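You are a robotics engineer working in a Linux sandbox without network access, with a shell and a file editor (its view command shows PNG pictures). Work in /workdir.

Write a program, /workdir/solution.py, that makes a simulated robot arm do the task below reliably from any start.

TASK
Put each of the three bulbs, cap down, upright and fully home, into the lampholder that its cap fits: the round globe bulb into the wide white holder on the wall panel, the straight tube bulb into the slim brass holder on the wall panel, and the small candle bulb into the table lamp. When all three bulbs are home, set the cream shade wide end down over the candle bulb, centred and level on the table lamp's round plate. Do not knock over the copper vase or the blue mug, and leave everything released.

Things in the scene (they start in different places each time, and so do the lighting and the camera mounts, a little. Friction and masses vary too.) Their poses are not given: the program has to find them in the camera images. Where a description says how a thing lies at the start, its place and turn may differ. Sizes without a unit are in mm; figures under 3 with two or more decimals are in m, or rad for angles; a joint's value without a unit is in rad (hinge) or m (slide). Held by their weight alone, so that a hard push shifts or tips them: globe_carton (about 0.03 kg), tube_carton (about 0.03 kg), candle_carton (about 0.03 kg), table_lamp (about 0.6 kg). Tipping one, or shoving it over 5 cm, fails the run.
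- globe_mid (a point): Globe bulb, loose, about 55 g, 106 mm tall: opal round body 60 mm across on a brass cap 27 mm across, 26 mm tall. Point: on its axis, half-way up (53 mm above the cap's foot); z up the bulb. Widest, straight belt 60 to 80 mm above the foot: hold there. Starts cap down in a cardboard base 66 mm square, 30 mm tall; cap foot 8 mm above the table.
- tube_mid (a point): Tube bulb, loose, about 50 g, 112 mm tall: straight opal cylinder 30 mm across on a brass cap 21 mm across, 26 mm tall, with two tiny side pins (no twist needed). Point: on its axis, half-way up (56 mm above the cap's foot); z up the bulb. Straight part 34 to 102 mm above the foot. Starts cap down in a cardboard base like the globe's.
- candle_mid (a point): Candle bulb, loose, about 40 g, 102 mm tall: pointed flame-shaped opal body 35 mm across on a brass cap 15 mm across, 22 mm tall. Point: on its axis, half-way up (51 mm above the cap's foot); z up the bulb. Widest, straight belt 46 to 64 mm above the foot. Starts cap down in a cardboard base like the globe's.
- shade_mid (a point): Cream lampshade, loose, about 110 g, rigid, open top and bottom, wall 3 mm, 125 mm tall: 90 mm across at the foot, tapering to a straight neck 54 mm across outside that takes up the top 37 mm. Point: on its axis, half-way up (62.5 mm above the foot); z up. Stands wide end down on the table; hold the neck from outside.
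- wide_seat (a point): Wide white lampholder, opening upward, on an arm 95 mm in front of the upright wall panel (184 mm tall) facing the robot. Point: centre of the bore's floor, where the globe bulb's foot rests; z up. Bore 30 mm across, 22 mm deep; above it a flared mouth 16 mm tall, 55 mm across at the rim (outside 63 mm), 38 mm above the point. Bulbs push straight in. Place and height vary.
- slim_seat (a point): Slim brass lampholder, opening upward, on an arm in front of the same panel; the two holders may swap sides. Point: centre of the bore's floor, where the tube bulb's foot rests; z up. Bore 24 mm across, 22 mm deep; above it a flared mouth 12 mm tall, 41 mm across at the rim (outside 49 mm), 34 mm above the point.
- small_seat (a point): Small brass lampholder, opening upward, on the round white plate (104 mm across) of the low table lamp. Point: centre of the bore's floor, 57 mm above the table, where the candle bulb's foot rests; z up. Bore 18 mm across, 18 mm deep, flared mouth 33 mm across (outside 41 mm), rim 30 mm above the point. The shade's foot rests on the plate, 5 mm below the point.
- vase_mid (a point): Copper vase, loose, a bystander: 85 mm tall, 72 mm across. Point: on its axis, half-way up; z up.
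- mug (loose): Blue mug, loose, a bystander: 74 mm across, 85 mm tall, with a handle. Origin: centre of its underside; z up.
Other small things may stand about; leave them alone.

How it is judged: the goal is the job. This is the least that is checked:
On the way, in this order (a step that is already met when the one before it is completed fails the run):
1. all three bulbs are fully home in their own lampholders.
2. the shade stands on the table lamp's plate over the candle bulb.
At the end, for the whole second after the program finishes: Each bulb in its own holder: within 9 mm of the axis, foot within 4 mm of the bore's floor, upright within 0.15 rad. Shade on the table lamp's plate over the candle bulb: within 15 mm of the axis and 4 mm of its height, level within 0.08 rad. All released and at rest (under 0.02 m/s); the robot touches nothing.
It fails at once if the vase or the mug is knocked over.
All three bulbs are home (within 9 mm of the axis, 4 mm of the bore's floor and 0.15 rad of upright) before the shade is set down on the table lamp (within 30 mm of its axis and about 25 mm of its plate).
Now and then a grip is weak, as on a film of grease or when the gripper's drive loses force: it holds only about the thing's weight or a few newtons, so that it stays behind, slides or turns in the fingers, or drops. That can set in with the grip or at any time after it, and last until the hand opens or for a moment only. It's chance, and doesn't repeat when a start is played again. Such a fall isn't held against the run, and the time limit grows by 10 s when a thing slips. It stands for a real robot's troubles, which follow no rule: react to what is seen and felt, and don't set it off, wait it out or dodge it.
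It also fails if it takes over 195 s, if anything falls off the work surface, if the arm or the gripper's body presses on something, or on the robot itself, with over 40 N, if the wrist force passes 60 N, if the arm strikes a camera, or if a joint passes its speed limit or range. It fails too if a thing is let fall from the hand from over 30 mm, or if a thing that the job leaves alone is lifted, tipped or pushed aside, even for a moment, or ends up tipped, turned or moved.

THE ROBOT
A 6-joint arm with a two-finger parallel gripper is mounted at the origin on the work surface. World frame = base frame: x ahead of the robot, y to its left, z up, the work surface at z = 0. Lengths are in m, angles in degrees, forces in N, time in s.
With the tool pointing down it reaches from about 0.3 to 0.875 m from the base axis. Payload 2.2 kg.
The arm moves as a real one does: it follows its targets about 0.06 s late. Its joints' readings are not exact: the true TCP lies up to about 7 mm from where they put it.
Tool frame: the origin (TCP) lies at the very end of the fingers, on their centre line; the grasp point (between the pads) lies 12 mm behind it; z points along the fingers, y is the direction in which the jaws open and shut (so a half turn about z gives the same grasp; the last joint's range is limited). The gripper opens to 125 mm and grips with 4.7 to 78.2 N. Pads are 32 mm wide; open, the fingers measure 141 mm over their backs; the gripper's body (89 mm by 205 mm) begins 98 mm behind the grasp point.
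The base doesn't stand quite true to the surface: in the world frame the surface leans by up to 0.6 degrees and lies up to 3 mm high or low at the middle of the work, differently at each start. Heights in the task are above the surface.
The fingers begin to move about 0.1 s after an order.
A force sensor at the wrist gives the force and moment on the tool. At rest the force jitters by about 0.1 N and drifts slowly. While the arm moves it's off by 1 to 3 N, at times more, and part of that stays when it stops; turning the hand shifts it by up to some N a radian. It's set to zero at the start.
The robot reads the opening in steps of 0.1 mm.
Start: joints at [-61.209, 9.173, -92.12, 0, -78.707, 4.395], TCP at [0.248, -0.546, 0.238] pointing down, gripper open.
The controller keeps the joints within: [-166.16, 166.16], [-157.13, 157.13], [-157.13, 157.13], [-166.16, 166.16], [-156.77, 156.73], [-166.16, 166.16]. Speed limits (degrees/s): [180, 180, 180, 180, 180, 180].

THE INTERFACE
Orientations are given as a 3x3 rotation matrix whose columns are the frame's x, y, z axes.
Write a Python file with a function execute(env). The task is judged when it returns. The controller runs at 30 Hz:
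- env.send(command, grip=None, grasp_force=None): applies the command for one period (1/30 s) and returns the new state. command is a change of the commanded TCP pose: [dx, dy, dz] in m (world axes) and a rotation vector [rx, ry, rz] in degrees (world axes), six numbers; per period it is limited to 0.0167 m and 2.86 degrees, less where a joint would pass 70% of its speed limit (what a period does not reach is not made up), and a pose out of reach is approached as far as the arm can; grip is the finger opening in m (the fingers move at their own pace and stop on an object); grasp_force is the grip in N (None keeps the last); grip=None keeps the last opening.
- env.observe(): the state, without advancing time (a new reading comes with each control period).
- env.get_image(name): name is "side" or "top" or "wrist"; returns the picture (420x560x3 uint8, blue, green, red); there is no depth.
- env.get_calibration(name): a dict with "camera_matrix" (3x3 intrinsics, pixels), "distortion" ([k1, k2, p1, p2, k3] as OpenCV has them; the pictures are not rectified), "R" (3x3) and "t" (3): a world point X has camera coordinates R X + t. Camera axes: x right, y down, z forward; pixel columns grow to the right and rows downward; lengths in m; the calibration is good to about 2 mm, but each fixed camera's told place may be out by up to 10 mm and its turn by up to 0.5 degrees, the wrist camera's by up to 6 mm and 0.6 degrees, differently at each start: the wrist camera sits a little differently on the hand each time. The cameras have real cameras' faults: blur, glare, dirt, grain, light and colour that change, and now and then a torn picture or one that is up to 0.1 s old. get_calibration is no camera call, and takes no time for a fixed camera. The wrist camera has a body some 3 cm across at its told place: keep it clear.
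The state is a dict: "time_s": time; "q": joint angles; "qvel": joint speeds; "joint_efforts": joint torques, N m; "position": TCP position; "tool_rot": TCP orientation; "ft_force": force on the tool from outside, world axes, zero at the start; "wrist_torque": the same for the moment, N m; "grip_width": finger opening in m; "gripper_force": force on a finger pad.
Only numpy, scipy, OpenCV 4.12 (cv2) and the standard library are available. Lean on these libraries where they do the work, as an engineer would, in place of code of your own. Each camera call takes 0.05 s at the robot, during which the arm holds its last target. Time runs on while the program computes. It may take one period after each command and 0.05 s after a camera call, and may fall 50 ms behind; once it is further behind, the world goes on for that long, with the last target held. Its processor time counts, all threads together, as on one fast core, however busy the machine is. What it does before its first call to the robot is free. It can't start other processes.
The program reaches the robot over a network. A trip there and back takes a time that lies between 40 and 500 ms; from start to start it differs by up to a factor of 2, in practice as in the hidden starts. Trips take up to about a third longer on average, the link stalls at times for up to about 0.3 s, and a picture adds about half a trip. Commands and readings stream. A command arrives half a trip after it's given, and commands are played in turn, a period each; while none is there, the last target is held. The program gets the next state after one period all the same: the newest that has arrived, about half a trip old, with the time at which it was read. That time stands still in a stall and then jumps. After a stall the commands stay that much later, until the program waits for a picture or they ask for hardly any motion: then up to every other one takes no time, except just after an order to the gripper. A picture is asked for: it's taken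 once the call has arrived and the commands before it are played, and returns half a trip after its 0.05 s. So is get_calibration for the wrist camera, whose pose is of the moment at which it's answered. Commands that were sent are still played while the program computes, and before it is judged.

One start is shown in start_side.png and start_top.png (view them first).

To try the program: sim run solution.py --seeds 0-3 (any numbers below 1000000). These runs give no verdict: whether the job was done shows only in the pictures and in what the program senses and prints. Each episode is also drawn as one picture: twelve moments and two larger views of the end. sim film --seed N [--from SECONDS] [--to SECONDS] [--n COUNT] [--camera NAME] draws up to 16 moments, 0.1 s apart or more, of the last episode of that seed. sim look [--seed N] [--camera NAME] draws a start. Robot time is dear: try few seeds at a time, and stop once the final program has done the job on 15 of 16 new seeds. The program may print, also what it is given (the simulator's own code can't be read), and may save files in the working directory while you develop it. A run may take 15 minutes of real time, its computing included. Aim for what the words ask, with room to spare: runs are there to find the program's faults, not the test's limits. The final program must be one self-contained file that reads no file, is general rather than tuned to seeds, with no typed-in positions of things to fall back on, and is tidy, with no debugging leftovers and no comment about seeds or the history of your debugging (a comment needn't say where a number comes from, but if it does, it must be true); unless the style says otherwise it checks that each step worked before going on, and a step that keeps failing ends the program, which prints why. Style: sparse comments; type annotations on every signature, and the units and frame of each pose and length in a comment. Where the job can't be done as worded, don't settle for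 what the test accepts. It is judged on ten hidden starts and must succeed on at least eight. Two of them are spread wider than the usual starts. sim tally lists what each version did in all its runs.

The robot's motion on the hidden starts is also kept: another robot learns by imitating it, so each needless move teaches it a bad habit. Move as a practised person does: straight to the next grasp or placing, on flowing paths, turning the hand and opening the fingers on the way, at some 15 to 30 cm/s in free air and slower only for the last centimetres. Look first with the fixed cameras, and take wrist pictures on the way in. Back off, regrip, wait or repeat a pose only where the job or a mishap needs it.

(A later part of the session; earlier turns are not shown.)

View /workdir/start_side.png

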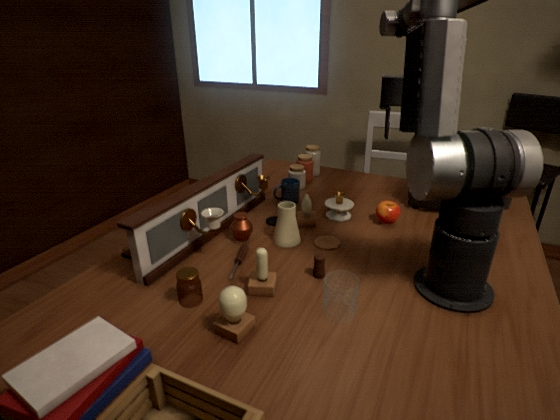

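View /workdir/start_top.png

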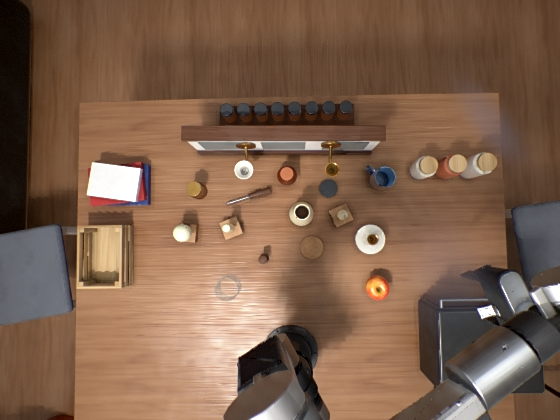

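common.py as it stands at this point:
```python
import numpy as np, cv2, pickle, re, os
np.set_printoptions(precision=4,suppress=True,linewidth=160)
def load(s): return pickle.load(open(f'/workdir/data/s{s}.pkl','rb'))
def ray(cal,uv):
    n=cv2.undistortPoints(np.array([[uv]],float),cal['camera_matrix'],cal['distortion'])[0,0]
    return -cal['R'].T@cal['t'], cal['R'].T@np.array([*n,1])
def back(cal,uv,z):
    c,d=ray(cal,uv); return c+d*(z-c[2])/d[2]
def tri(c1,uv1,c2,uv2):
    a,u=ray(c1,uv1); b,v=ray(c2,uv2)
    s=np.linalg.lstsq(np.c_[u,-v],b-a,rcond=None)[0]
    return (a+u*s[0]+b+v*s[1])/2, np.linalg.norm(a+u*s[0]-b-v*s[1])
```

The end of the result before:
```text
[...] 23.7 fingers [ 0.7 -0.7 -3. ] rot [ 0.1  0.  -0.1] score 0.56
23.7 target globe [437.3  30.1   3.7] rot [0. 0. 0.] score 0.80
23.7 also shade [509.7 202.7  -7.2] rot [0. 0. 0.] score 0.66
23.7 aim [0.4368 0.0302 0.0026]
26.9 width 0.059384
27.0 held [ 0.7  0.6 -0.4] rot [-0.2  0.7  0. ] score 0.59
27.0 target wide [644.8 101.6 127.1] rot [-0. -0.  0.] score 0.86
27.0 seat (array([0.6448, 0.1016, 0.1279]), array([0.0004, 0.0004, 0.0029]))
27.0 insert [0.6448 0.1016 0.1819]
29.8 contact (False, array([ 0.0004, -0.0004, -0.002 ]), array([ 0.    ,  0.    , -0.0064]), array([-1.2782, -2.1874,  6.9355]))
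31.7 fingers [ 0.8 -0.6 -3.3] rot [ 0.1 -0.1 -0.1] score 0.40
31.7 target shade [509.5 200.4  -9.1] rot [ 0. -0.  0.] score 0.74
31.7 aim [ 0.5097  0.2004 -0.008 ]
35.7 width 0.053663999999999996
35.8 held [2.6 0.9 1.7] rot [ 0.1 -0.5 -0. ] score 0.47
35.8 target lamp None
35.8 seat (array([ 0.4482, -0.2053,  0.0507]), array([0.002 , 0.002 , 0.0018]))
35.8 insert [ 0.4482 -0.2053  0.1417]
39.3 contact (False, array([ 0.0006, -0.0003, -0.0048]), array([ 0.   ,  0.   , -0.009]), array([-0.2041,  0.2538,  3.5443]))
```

View /workdir/pics/film_38_3.png

View /workdir/m0.png

```bash
cd /workdir; cat > ticks.py <<'E'
from common import *
import sys
L=pickle.load(open(f'runs/s{sys.argv[1]}.pkl','rb')); a,b=map(float,sys.argv[2:4]); st=int(sys.argv[4]) if len(sys.argv)>4 else 2
for P,g,s in [x for x in L['ticks'] if a<=x[2]['time_s']<=b][::st]:
    print('%.2f'%s['time_s'],'cmdz %.1f'%(P[2]*1000+238.3),(s['position']*1000).round(1),s['ft_force'].round(1),s['wrist_torque'].round(2),'g %.1f w %.1f F %.1f'%(g*1000,s['grip_width']*1000,s['gripper_force']))
E
python3 ticks.py 3 4.6 7 3; echo; python3 ticks.py 3 9 12.3; echo; python3 ticks.py 3 28.5 30.8; echo; python3 ticks.py 3 38 40.3
```

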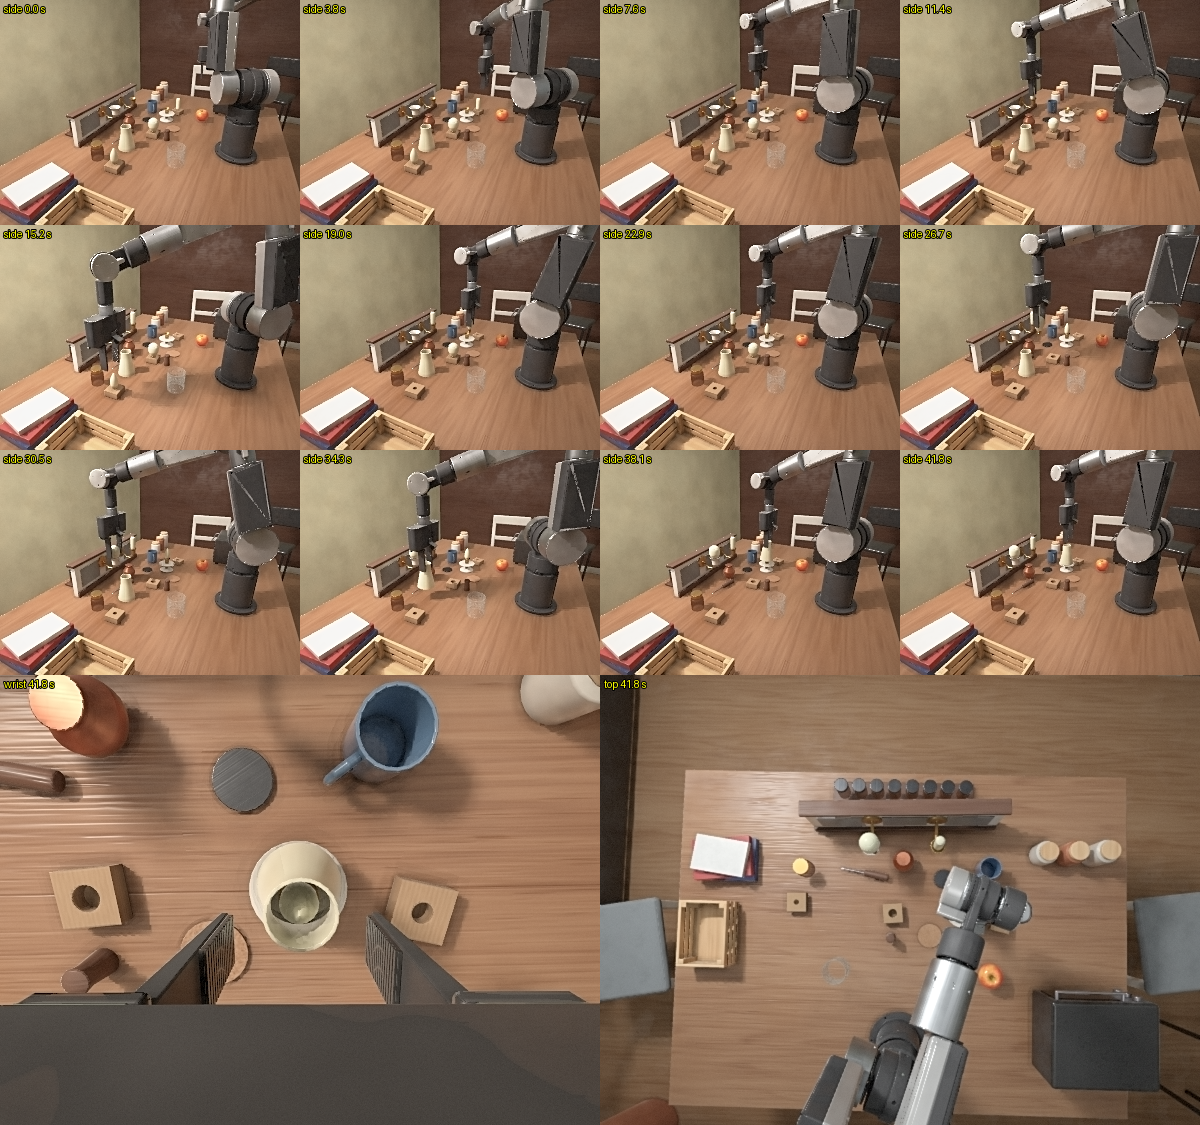

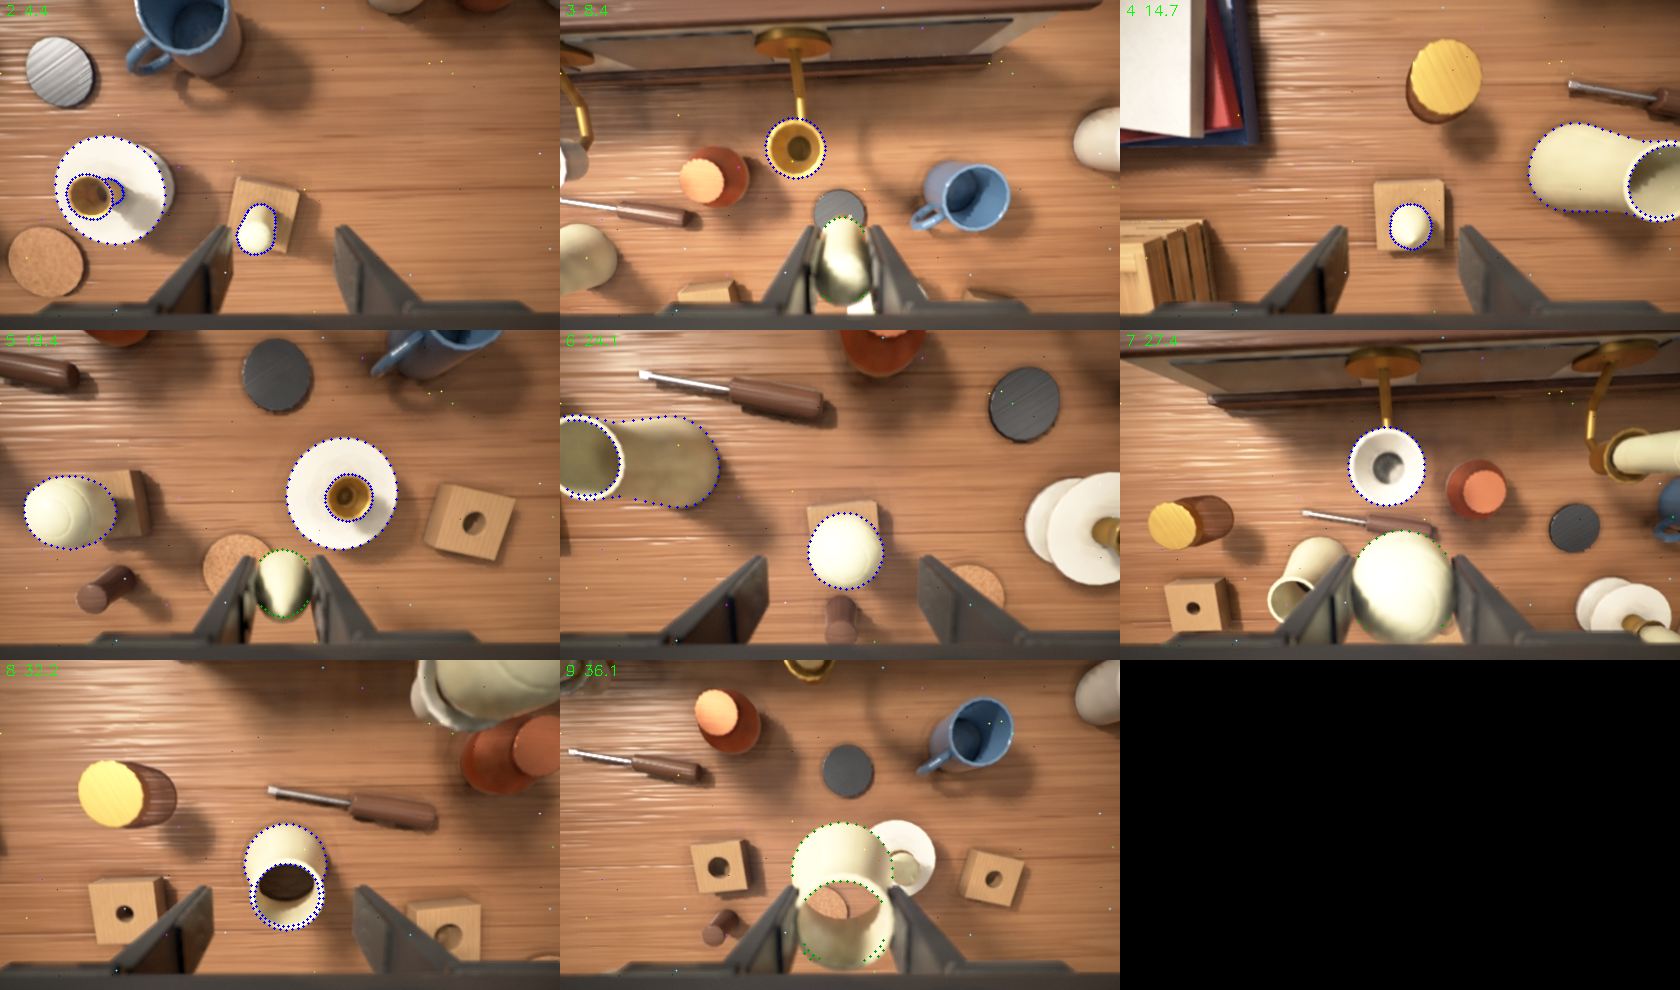

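```text
4.62 cmdz 163.0 [ 426.  -368.7  163.5] [-0.6  0.1 -0.4] [0.06 0.06 0.  ] g 64.0 w 64.0 F 0.0
4.72 cmdz 158.5 [ 425.9 -368.7  163.5] [-0.6  0.1 -0.7] [ 0.05  0.05 -0.  ] g 64.0 w 64.0 F 0.0
4.79 cmdz 147.3 [ 425.9 -368.8  163.5] [-0.6  0.1 -0.5] [0.06 0.06 0.01] g 64.0 w 64.0 F 0.0
4.92 cmdz 131.2 [ 426.2 -369.   163.4] [-0.5  0.1 -0.1] [0.04 0.03 0.01] g 64.0 w 64.0 F 0.0
4.99 cmdz 115.8 [ 425.9 -368.7  161.1] [-0.5 -1.   0.8] [-0.06  0.03  0.  ] g 64.0 w 64.0 F 0.0
5.12 cmdz 100.8 [ 422.1 -359.7  146.6] [ 0.  -0.8  0.5] [-0.01  0.04 -0.  ] g 64.0 w 64.0 F 0.0
5.23 cmdz 85.8 [ 417.8 -348.8  129.1] [-1.5  1.7 -1.5] [0.34 0.14 0.  ] g 64.0 w 64.0 F 0.0
5.33 cmdz 71.1 [ 418.4 -347.3  117.5] [ 0.4 -0.5  0.5] [ 0.02 -0.02 -0.  ] g 64.0 w 64.0 F 0.0
5.42 cmdz 60.1 [ 417.8 -345.9  102.3] [-0.3  0.3 -0.8] [ 0.05 -0.    0.01] g 64.0 w 64.0 F 0.0
5.53 cmdz 56.4 [ 418.3 -346.3   88.4] [-0.   0.1 -0.1] [ 0.04 -0.03  0.01] g 64.0 w 64.0 F 0.0
5.61 cmdz 56.1 [ 418.2 -346.5   75.7] [-0.2 -0.2 -0.3] [ 0.04  0.04 -0.01] g 56.3 w 64.0 F 0.0
5.72 cmdz 56.1 [ 416.9 -345.5   60. ] [-0.8  0.2 -1.1] [0.06 0.03 0.01] g 33.3 w 64.0 F 0.0
5.82 cmdz 56.1 [ 416.5 -345.2   55. ] [-0.5  0.3 -1.8] [ 0.08  0.04 -0.  ] g 18.0 w 64.0 F 0.0
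5.91 cmdz 56.1 [ 417.9 -346.2   55.8] [-0.5 -0.1  0. ] [ 0.01 -0.01 -0.01] g 18.0 w 64.0 F 0.0
6.03 cmdz 56.1 [ 417.5 -345.9   55.6] [-0.9  0.3 -1. ] [0.08 0.06 0.01] g 18.0 w 47.6 F 0.0
6.11 cmdz 57.7 [ 418.  -346.3   56.2] [-0.3 -0.5 -0.1] [ 0.08  0.01 -0.  ] g 18.0 w 29.6 F 14.4
6.22 cmdz 65.7 [ 417.9 -346.2   56.2] [-0.5  0.1 -0.3] [-0.01  0.    0.  ] g 18.0 w 29.6 F 12.0
6.32 cmdz 81.7 [ 417.9 -346.3   56.2] [-0.4  0.1 -0.3] [ 0.    0.   -0.01] g 18.0 w 29.6 F 12.0
6.40 cmdz 105.4 [ 417.8 -346.1   56.4] [ 0.1  0.1 -1.9] [ 0.01 -0.02 -0.01] g 18.0 w 29.6 F 12.0
6.49 cmdz 133.0 [ 416.  -344.9   59.5] [-0.8  0.2 -3.1] [ 0.04  0.04 -0.  ] g 18.0 w 29.6 F 12.0
6.62 cmdz 157.2 [ 416.3 -345.1   78.8] [-0.2  0.8 -2.2] [0.05 0.01 0.  ] g 18.0 w 29.6 F 12.0
6.73 cmdz 173.4 [ 417.  -345.5  105. ] [-0.1  0.5 -2.1] [ 0.07  0.04 -0.  ] g 18.0 w 29.6 F 12.0
6.83 cmdz 181.9 [ 417.7 -346.   131.3] [-0.7  0.2 -1.5] [ 0.06  0.04 -0.01] g 18.0 w 29.6 F 12.0
6.93 cmdz 188.4 [ 421.3 -345.6  158.9] [-0.7 -2.4  0.4] [-0.21  0.09  0.  ] g 18.0 w 29.6 F 12.0

9.01 cmdz 233.0 [ 606.4 -140.5  234.4] [-1.2 -1.  -1.4] [-0.03  0.15 -0.01] g 18.0 w 29.6 F 12.0
9.07 cmdz 228.0 [ 616.6 -133.9  234.3] [-0.5  0.2 -1.1] [0.02 0.08 0.  ] g 18.0 w 29.6 F 12.0
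9.14 cmdz 220.8 [ 628.  -126.3  233.8] [ 0.1 -0.2 -1.3] [ 0.06  0.02 -0.  ] g 18.0 w 29.6 F 12.0
9.22 cmdz 214.7 [ 639.9 -118.2  232.9] [ 1.2  1.1 -1.5] [ 0.12 -0.17 -0.01] g 18.0 w 29.6 F 12.0
9.28 cmdz 210.8 [ 647.6 -113.   232.4] [ 0.1  0.3 -0.4] [ 0.07 -0.04 -0.01] g 18.0 w 29.6 F 12.0
9.35 cmdz 207.4 [ 652.2 -109.4  230.9] [-1.2  1.1  0.1] [ 0.15  0.1  -0.  ] g 18.0 w 29.6 F 12.0
9.40 cmdz 204.1 [ 654.4 -108.5  227.9] [0.3 0.3 0.7] [ 0.08 -0.08  0.01] g 18.0 w 29.6 F 12.0
9.46 cmdz 200.8 [ 655.5 -108.3  221.8] [ 0.9  0.2 -0.7] [ 0.09 -0.14 -0.01] g 18.0 w 29.6 F 12.0
9.53 cmdz 197.4 [ 653.3 -108.6  213.8] [-1.  -0.6 -1.6] [-0.02  0.08 -0.01] g 18.0 w 29.6 F 12.0
9.61 cmdz 194.1 [ 652.6 -108.   209. ] [-0.9  0.5 -1.8] [0.1  0.08 0.  ] g 18.0 w 29.6 F 12.0
9.68 cmdz 190.8 [ 653.6 -108.5  206.9] [-0.5 -0.5 -0.6] [-0.    0.02 -0.  ] g 18.0 w 29.6 F 12.0
9.71 cmdz 187.4 [ 654.  -108.7  205.8] [-0.5 -0.2 -0.4] [ 0.04 -0.    0.01] g 18.0 w 29.6 F 12.0
9.81 cmdz 184.3 [ 654.  -108.8  200.9] [-0.4  0.2 -0.9] [ 0.03  0.03 -0.01] g 18.0 w 29.6 F 12.0
9.88 cmdz 182.2 [ 653.7 -109.   196.7] [-0.2 -0.2 -0.9] [ 0.04  0.03 -0.01] g 18.0 w 29.6 F 12.0
9.93 cmdz 181.2 [ 653.6 -109.1  193.9] [-0.7 -0.2 -0.9] [ 0.05  0.05 -0.02] g 18.0 w 29.6 F 12.0
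10.02 cmdz 180.4 [ 653.6 -109.4  189.7] [-0.6  0.2 -1.3] [ 0.02  0.07 -0.  ] g 18.0 w 29.6 F 12.0
10.08 cmdz 179.6 [ 653.6 -109.5  186.3] [-0.3  0.2 -1.4] [0.03 0.05 0.01] g 18.0 w 29.6 F 12.0
10.14 cmdz 178.8 [ 653.4 -109.5  183.5] [-0.6  0.2 -1.5] [ 0.03  0.02 -0.  ] g 18.0 w 29.6 F 12.0
10.22 cmdz 178.0 [ 653.1 -109.4  181.2] [-0.6 -0.1 -1.7] [ 0.05  0.05 -0.  ] g 18.0 w 29.6 F 12.0
10.28 cmdz 177.2 [ 653.3 -109.5  180.6] [-0.4 -0.2 -1.4] [0.04 0.04 0.01] g 18.0 w 29.6 F 12.0
10.35 cmdz 176.4 [ 653.8 -109.6  180.5] [-0.7 -0.2 -0.8] [-0.    0.1   0.01] g 18.0 w 29.6 F 12.0
10.41 cmdz 175.6 [ 653.8 -109.7  180. ] [-0.7 -0.2 -1.1] [-0.    0.09 -0.  ] g 18.0 w 29.6 F 12.0
10.48 cmdz 174.8 [ 653.7 -109.6  179. ] [-0.9 -0.1 -1.2] [ 0.02  0.08 -0.01] g 18.0 w 29.6 F 12.0
10.54 cmdz 174.0 [ 653.7 -109.6  178.1] [-0.6  0.1 -0.8] [0.01 0.06 0.  ] g 18.0 w 29.6 F 12.0
10.61 cmdz 173.2 [ 653.7 -109.6  177.2] [-0.5 -0.1 -1.2] [ 0.03  0.06 -0.  ] g 18.0 w 29.6 F 12.0
10.68 cmdz 172.4 [ 653.7 -109.6  176.4] [-0.6  0.  -1.2] [ 0.02  0.05 -0.  ] g 18.0 w 29.6 F 12.0
10.74 cmdz 171.6 [ 653.7 -109.6  175.6] [-0.3  0.1 -1.3] [0.02 0.05 0.01] g 18.0 w 29.6 F 12.0
10.80 cmdz 170.8 [ 653.7 -109.6  174.9] [-0.5  0.1 -1.1] [0.04 0.04 0.01] g 18.0 w 29.6 F 12.0
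10.87 cmdz 170.0 [ 653.6 -109.6  174.1] [-0.5  0.  -1.2] [ 0.02  0.04 -0.  ] g 18.0 w 29.6 F 12.0
10.95 cmdz 169.2 [ 653.6 -109.6  173.1] [-0.5  0.2 -1.1] [0.05 0.05 0.  ] g 18.0 w 29.6 F 12.0
11.01 cmdz 168.4 [ 653.6 -109.6  172.4] [-0.3  0.2 -1.1] [0.03 0.04 0.  ] g 18.0 w 29.6 F 12.0
11.07 cmdz 167.6 [ 653.6 -109.6  171.5] [-0.5  0.1 -1.3] [ 0.04  0.04 -0.  ] g 18.0 w 29.6 F 12.0
11.08 cmdz 166.9 [ 653.6 -109.6  171.4] [-0.4  0.2 -1.3] [ 0.04  0.06 -0.01] g 18.0 w 29.6 F 12.0
11.20 cmdz 166.7 [ 654.1 -109.8  171.3] [-0.9  0.4  4.2] [0.15 0.27 0.01] g 30.7 w 29.6 F 12.0
11.28 cmdz 166.7 [ 654.3 -109.8  171.2] [-2.2  0.6  8.5] [ 0.24  0.52 -0.01] g 56.0 w 29.6 F 12.0
11.32 cmdz 166.7 [ 654.3 -109.8  171.2] [-2.5  0.6  9.5] [0.28 0.58 0.01] g 56.0 w 29.6 F 12.0
11.42 cmdz 166.7 [ 654.6 -109.9  171.2] [-3.2  0.7 12.9] [ 0.32  0.76 -0.01] g 56.0 w 29.6 F 12.0
11.48 cmdz 167.3 [ 654.7 -110.   171.1] [-3.8  1.  13.8] [ 0.33  0.83 -0.  ] g 56.0 w 29.6 F 12.0
11.53 cmdz 170.1 [ 654.8 -110.1  171.1] [-3.4  0.9 14.1] [0.32 0.84 0.02] g 56.0 w 29.6 F 12.0
11.61 cmdz 176.2 [ 655.4 -109.9  169. ] [ 0.7  0.4 -0.2] [ 0.06 -0.07 -0.01] g 56.0 w 32.3 F 0.0
11.67 cmdz 186.0 [ 653.2 -109.6  166.2] [-1.8  0.3 -2. ] [0.07 0.2  0.  ] g 56.0 w 43.7 F 0.0
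11.74 cmdz 199.3 [ 653.3 -109.7  166. ] [-0.3  0.1 -0.7] [ 0.03  0.02 -0.01] g 56.0 w 53.5 F 0.0
11.81 cmdz 215.7 [ 653.5 -109.7  166.3] [-0.2  0.1 -0.4] [ 0.04 -0.01  0.  ] g 56.0 w 55.3 F 0.0
11.87 cmdz 231.9 [ 652.1 -109.5  166.5] [ 0.2  0.3 -2.4] [ 0.05  0.01 -0.01] g 56.0 w 55.8 F 0.0
11.95 cmdz 244.6 [ 650.3 -109.4  172.6] [-0.4  0.6 -3.4] [ 0.04  0.09 -0.  ] g 56.1 w 56.0 F 0.0
11.99 cmdz 253.1 [ 650.9 -109.4  179.4] [-0.4  0.7 -3.1] [ 0.06  0.04 -0.02] g 56.2 w 56.0 F 0.0
12.05 cmdz 257.4 [ 652.1 -109.5  191.8] [-0.3 -0.2 -2.1] [0.04 0.01 0.01] g 56.3 w 56.0 F 0.0
12.14 cmdz 257.8 [ 653.2 -109.6  215.2] [ 0.1  0.  -0.3] [0.04 0.04 0.  ] g 56.6 w 56.0 F 0.0
12.22 cmdz 256.7 [ 653.8 -109.7  234.8] [-0.3 -1.6  1.4] [-0.09 -0.02  0.01] g 57.0 w 56.0 F 0.0
12.28 cmdz 254.4 [ 653.  -106.9  247.1] [-0.1 -2.3  2.2] [-0.2  -0.01  0.  ] g 57.4 w 56.1 F 0.0

28.50 cmdz 208.6 [646.1 103.1 230.8] [ 0.7  0.7 -2. ] [ 0.06 -0.06 -0.01] g 48.0 w 59.4 F 12.0
28.59 cmdz 205.3 [644.3 102.4 222.3] [-0.7  0.1 -1.9] [ 0.03  0.11 -0.  ] g 48.0 w 59.4 F 12.0
28.65 cmdz 202.0 [644.9 102.3 218.5] [ 0.  -0.  -1.3] [ 0.04 -0.02 -0.  ] g 48.0 w 59.4 F 12.0
28.73 cmdz 198.6 [644.8 102.  214. ] [-0.5  0.3 -1.4] [0.04 0.06 0.  ] g 48.0 w 59.4 F 12.0
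28.76 cmdz 195.3 [644.9 101.9 212.5] [-0.3  0.2 -1.2] [0.04 0.05 0.01] g 48.0 w 59.4 F 12.0
28.85 cmdz 192.0 [645.6 101.9 208.5] [-0.3  0.1 -0.7] [0.03 0.01 0.01] g 48.0 w 59.4 F 12.0
28.91 cmdz 188.7 [645.6 101.8 205.5] [-0.2  0.4 -1.1] [0.03 0.04 0.01] g 48.0 w 59.4 F 12.0
28.99 cmdz 186.4 [645.4 101.7 200.9] [-0.1  0.  -0.9] [ 0.06  0.03 -0.01] g 48.0 w 59.4 F 12.0
29.06 cmdz 185.3 [645.1 101.2 197.4] [-0.8 -1.  -0.8] [-0.24  0.14  0.02] g 48.0 w 59.4 F 12.0
29.12 cmdz 184.5 [645.1 101.2 194.3] [-0.5 -1.3 -0.8] [-0.34  0.14 -0.  ] g 48.0 w 59.4 F 12.0
29.18 cmdz 183.7 [645.  101.2 191.2] [-0.8 -1.  -1. ] [-0.31  0.15  0.  ] g 48.0 w 59.4 F 12.0
29.25 cmdz 182.9 [645.  101.1 187.6] [-0.5 -0.6 -0.9] [-0.28  0.12 -0.01] g 48.0 w 59.4 F 12.0
29.32 cmdz 182.1 [644.8 101.2 185.4] [-0.7 -0.9 -1. ] [-0.28  0.15 -0.01] g 48.0 w 59.4 F 12.0
29.38 cmdz 181.3 [645.  101.2 184.9] [-0.8 -1.1 -0.8] [-0.33  0.16  0.  ] g 48.0 w 59.4 F 12.0
29.43 cmdz 180.5 [645.1 101.2 184.7] [-0.8 -1.2 -0.6] [-0.42  0.21 -0.01] g 48.0 w 59.4 F 12.0
29.52 cmdz 179.7 [645.3 101.1 184. ] [-1.  -1.8 -0.5] [-0.51  0.25 -0.01] g 48.0 w 59.4 F 12.0
29.57 cmdz 178.9 [645.3 101.1 183.4] [-0.9 -1.6 -0.4] [-0.58  0.27  0.  ] g 48.0 w 59.4 F 12.0
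29.64 cmdz 178.1 [645.3 101.1 182.4] [-0.9 -1.9 -0.8] [-0.63  0.24 -0.01] g 48.0 w 59.4 F 12.0
29.68 cmdz 177.3 [645.3 101.1 181.8] [-0.8 -2.  -0.6] [-0.65  0.24 -0.01] g 48.0 w 59.4 F 12.0
29.79 cmdz 176.5 [645.2 101.1 180.4] [-1.  -2.2 -0.6] [-0.73  0.25 -0.01] g 48.0 w 59.4 F 12.0
29.83 cmdz 175.7 [645.2 101.1 180. ] [-1.6 -2.1  5.6] [-0.56  0.38 -0.01] g 48.0 w 59.4 F 12.0
29.91 cmdz 175.7 [645.5 101.1 180. ] [-2.  -2.5  5.3] [-0.72  0.57  0.  ] g 73.3 w 59.4 F 12.0
29.99 cmdz 175.7 [645.7 101.1 180. ] [-3.2 -2.6  8.8] [-0.79  0.82  0.01] g 86.0 w 59.4 F 12.0
30.03 cmdz 175.7 [645.8 101.1 180. ] [-3.6 -2.5 10.6] [-0.79  0.92 -0.  ] g 86.0 w 59.4 F 12.0
30.11 cmdz 175.8 [646.  101.1 180. ] [-4.4 -2.7 13.4] [-0.82  1.11  0.  ] g 86.0 w 59.4 F 12.0
30.19 cmdz 177.3 [646.2 101.  179.9] [-4.6 -3.  15.3] [-0.83  1.17  0.01] g 86.0 w 59.4 F 12.0
30.23 cmdz 181.7 [647.1 101.9 179.4] [-0.2 -0.3  2.3] [-0.08  0.01 -0.  ] g 86.0 w 59.9 F 0.3
30.32 cmdz 189.7 [645.6 103.3 175.4] [-1.9  0.  -1.7] [0.08 0.2  0.01] g 86.0 w 71.8 F 0.0
30.38 cmdz 201.2 [645.8 102.6 175.1] [ 0.2 -0.5 -0.5] [-0.02 -0.02  0.01] g 86.0 w 82.4 F 0.0
30.45 cmdz 216.1 [645.7 103.  175.4] [ 0.1  0.2 -0.2] [ 0.06  0.02 -0.01] g 86.0 w 85.1 F 0.0
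30.51 cmdz 231.6 [644.4 102.7 175.4] [ 0.   0.6 -1.7] [ 0.09  0.01 -0.01] g 86.1 w 85.7 F 0.0
30.58 cmdz 243.9 [642.2 101.5 178.7] [-0.5 -0.8 -3. ] [-0.02  0.06 -0.  ] g 86.2 w 85.9 F 0.0
30.65 cmdz 251.9 [642.6 101.8 188.4] [-0.3 -0.3 -1.9] [ 0.06  0.05 -0.  ] g 86.3 w 86.0 F 0.0
30.73 cmdz 255.8 [644.2 101.8 204.8] [ 0.2 -0.4 -0.6] [0.03 0.02 0.  ] g 86.5 w 86.0 F 0.0
30.79 cmdz 256.2 [645.  101.9 221.5] [0.4 0.3 0.4] [ 0.03 -0.03  0.01] g 86.7 w 86.0 F 0.0

38.02 cmdz 153.9 [ 448.9 -205.7  169.3] [ 0.1 -0.1 -1. ] [ 0.04 -0.   -0.  ] g 42.0 w 53.7 F 15.0
38.09 cmdz 150.6 [ 449.1 -205.7  166.3] [ 0.1 -0.1 -1.4] [ 0.03 -0.   -0.01] g 42.0 w 53.7 F 15.0
38.14 cmdz 147.5 [ 449.  -205.6  163.6] [-0.3  0.3 -2. ] [ 0.06  0.02 -0.01] g 42.0 w 53.7 F 15.0
38.19 cmdz 145.5 [ 448.8 -205.6  161. ] [-0.1  0.  -1.7] [ 0.04  0.03 -0.01] g 42.0 w 53.7 F 15.0
38.29 cmdz 144.6 [ 448.6 -205.5  155.8] [-0.3  0.2 -1.1] [0.03 0.06 0.01] g 42.0 w 53.7 F 15.0
38.37 cmdz 143.8 [ 448.6 -205.5  152. ] [-0.5  0.3 -1.7] [0.05 0.03 0.01] g 42.0 w 53.7 F 15.0
38.41 cmdz 143.0 [ 448.6 -205.5  149.9] [-0.5  0.5 -1.5] [ 0.05  0.03 -0.01] g 42.0 w 53.7 F 15.0
38.50 cmdz 142.2 [ 448.2 -205.4  145.8] [-0.3  0.1 -1.9] [ 0.05  0.03 -0.01] g 42.0 w 53.7 F 15.0
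38.56 cmdz 141.4 [ 448.  -205.3  144.5] [-0.3 -0.  -1.9] [ 0.06  0.05 -0.02] g 42.0 w 53.7 F 15.0
38.62 cmdz 140.6 [ 448.4 -205.5  144.2] [-0.4  0.1 -1.4] [ 0.08  0.03 -0.01] g 42.0 w 53.7 F 15.0
38.66 cmdz 139.8 [ 448.7 -205.6  144. ] [-0.1 -0.  -1.3] [ 0.04  0.   -0.01] g 42.0 w 53.7 F 15.0
38.77 cmdz 139.0 [ 448.8 -205.6  143. ] [-0.5  0.2 -1.4] [ 0.05  0.03 -0.  ] g 42.0 w 53.7 F 15.0
38.83 cmdz 138.2 [ 448.7 -205.6  142.2] [-0.4  0.1 -1.6] [ 0.04  0.03 -0.  ] g 42.0 w 53.7 F 15.0
38.89 cmdz 137.4 [ 448.6 -205.5  141.3] [-0.6 -0.  -1.4] [ 0.05  0.03 -0.02] g 42.0 w 53.7 F 15.0
38.96 cmdz 136.6 [ 448.6 -205.5  140.4] [-0.6  0.4 -1.5] [ 0.05  0.03 -0.01] g 42.0 w 53.7 F 15.0
39.02 cmdz 135.8 [ 448.5 -205.5  139.6] [-0.5  0.1 -1.4] [ 0.03  0.03 -0.01] g 42.0 w 53.7 F 15.0
39.09 cmdz 135.0 [ 448.5 -205.5  138.8] [-0.3  0.2 -1.3] [ 0.06  0.02 -0.02] g 42.0 w 53.7 F 15.0
39.15 cmdz 134.2 [ 448.5 -205.5  138. ] [-0.2  0.  -1.4] [0.05 0.02 0.01] g 42.0 w 53.7 F 15.0
39.20 cmdz 133.4 [ 448.5 -205.5  137.4] [-0.2  0.1 -1.3] [0.05 0.02 0.  ] g 42.0 w 53.7 F 15.0
39.29 cmdz 132.6 [ 448.8 -205.7  136.9] [-0.5  0.5  1.8] [0.24 0.12 0.04] g 42.0 w 53.7 F 15.0
39.37 cmdz 132.6 [ 448.9 -205.8  136.8] [-2.   0.7  6.9] [0.44 0.37 0.06] g 67.3 w 53.7 F 15.0
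39.42 cmdz 132.6 [ 449.1 -205.9  136.7] [-2.6  0.8 10. ] [0.52 0.52 0.07] g 80.0 w 53.7 F 15.0
39.48 cmdz 132.6 [ 449.4 -206.1  136.6] [-3.2  1.2 13.4] [0.69 0.62 0.08] g 80.0 w 53.7 F 15.1
39.54 cmdz 132.7 [ 449.7 -206.2  136.6] [-3.6  1.4 16.2] [0.78 0.73 0.09] g 80.0 w 53.7 F 15.1
39.62 cmdz 134.2 [ 449.9 -206.3  136.5] [-4.   1.5 18.1] [0.8  0.81 0.07] g 80.0 w 53.8 F 15.1
39.69 cmdz 138.6 [ 450.7 -206.3  135. ] [ 1.4 -0.2  0.2] [-0.   -0.21  0.02] g 80.0 w 55.4 F 0.0
39.75 cmdz 146.6 [ 448.4 -205.5  132.6] [-1.7  0.7 -1.5] [0.1  0.16 0.01] g 80.0 w 65.7 F 0.0
39.82 cmdz 157.8 [ 448.6 -205.6  132.4] [-0.   0.1 -0.3] [ 0.03 -0.01 -0.01] g 80.0 w 76.3 F 0.0
39.90 cmdz 170.9 [ 448.5 -205.6  132.5] [-0.  -0.  -0.5] [ 0.02 -0.02  0.01] g 80.0 w 79.4 F 0.0
39.95 cmdz 183.3 [ 447.2 -205.1  132.8] [-0.1  0.1 -1.9] [ 0.03 -0.01  0.01] g 80.0 w 79.8 F 0.0
40.02 cmdz 193.0 [ 445.3 -204.3  136.7] [-1.3 -0.  -2.5] [ 0.07  0.08 -0.02] g 80.0 w 80.0 F 0.0
40.09 cmdz 199.2 [ 446.1 -204.7  147.9] [-0.5 -0.2 -2.4] [ 0.06  0.03 -0.01] g 80.0 w 80.0 F 0.0
40.15 cmdz 202.0 [ 447.4 -205.1  159.8] [-0.3 -0.6 -0.7] [ 0.03  0.01 -0.01] g 80.0 w 80.0 F 0.0
40.23 cmdz 202.6 [ 448.6 -205.6  177.4] [-0.7  1.  -0.1] [ 0.05  0.02 -0.01] g 80.0 w 80.0 F 0.0
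```

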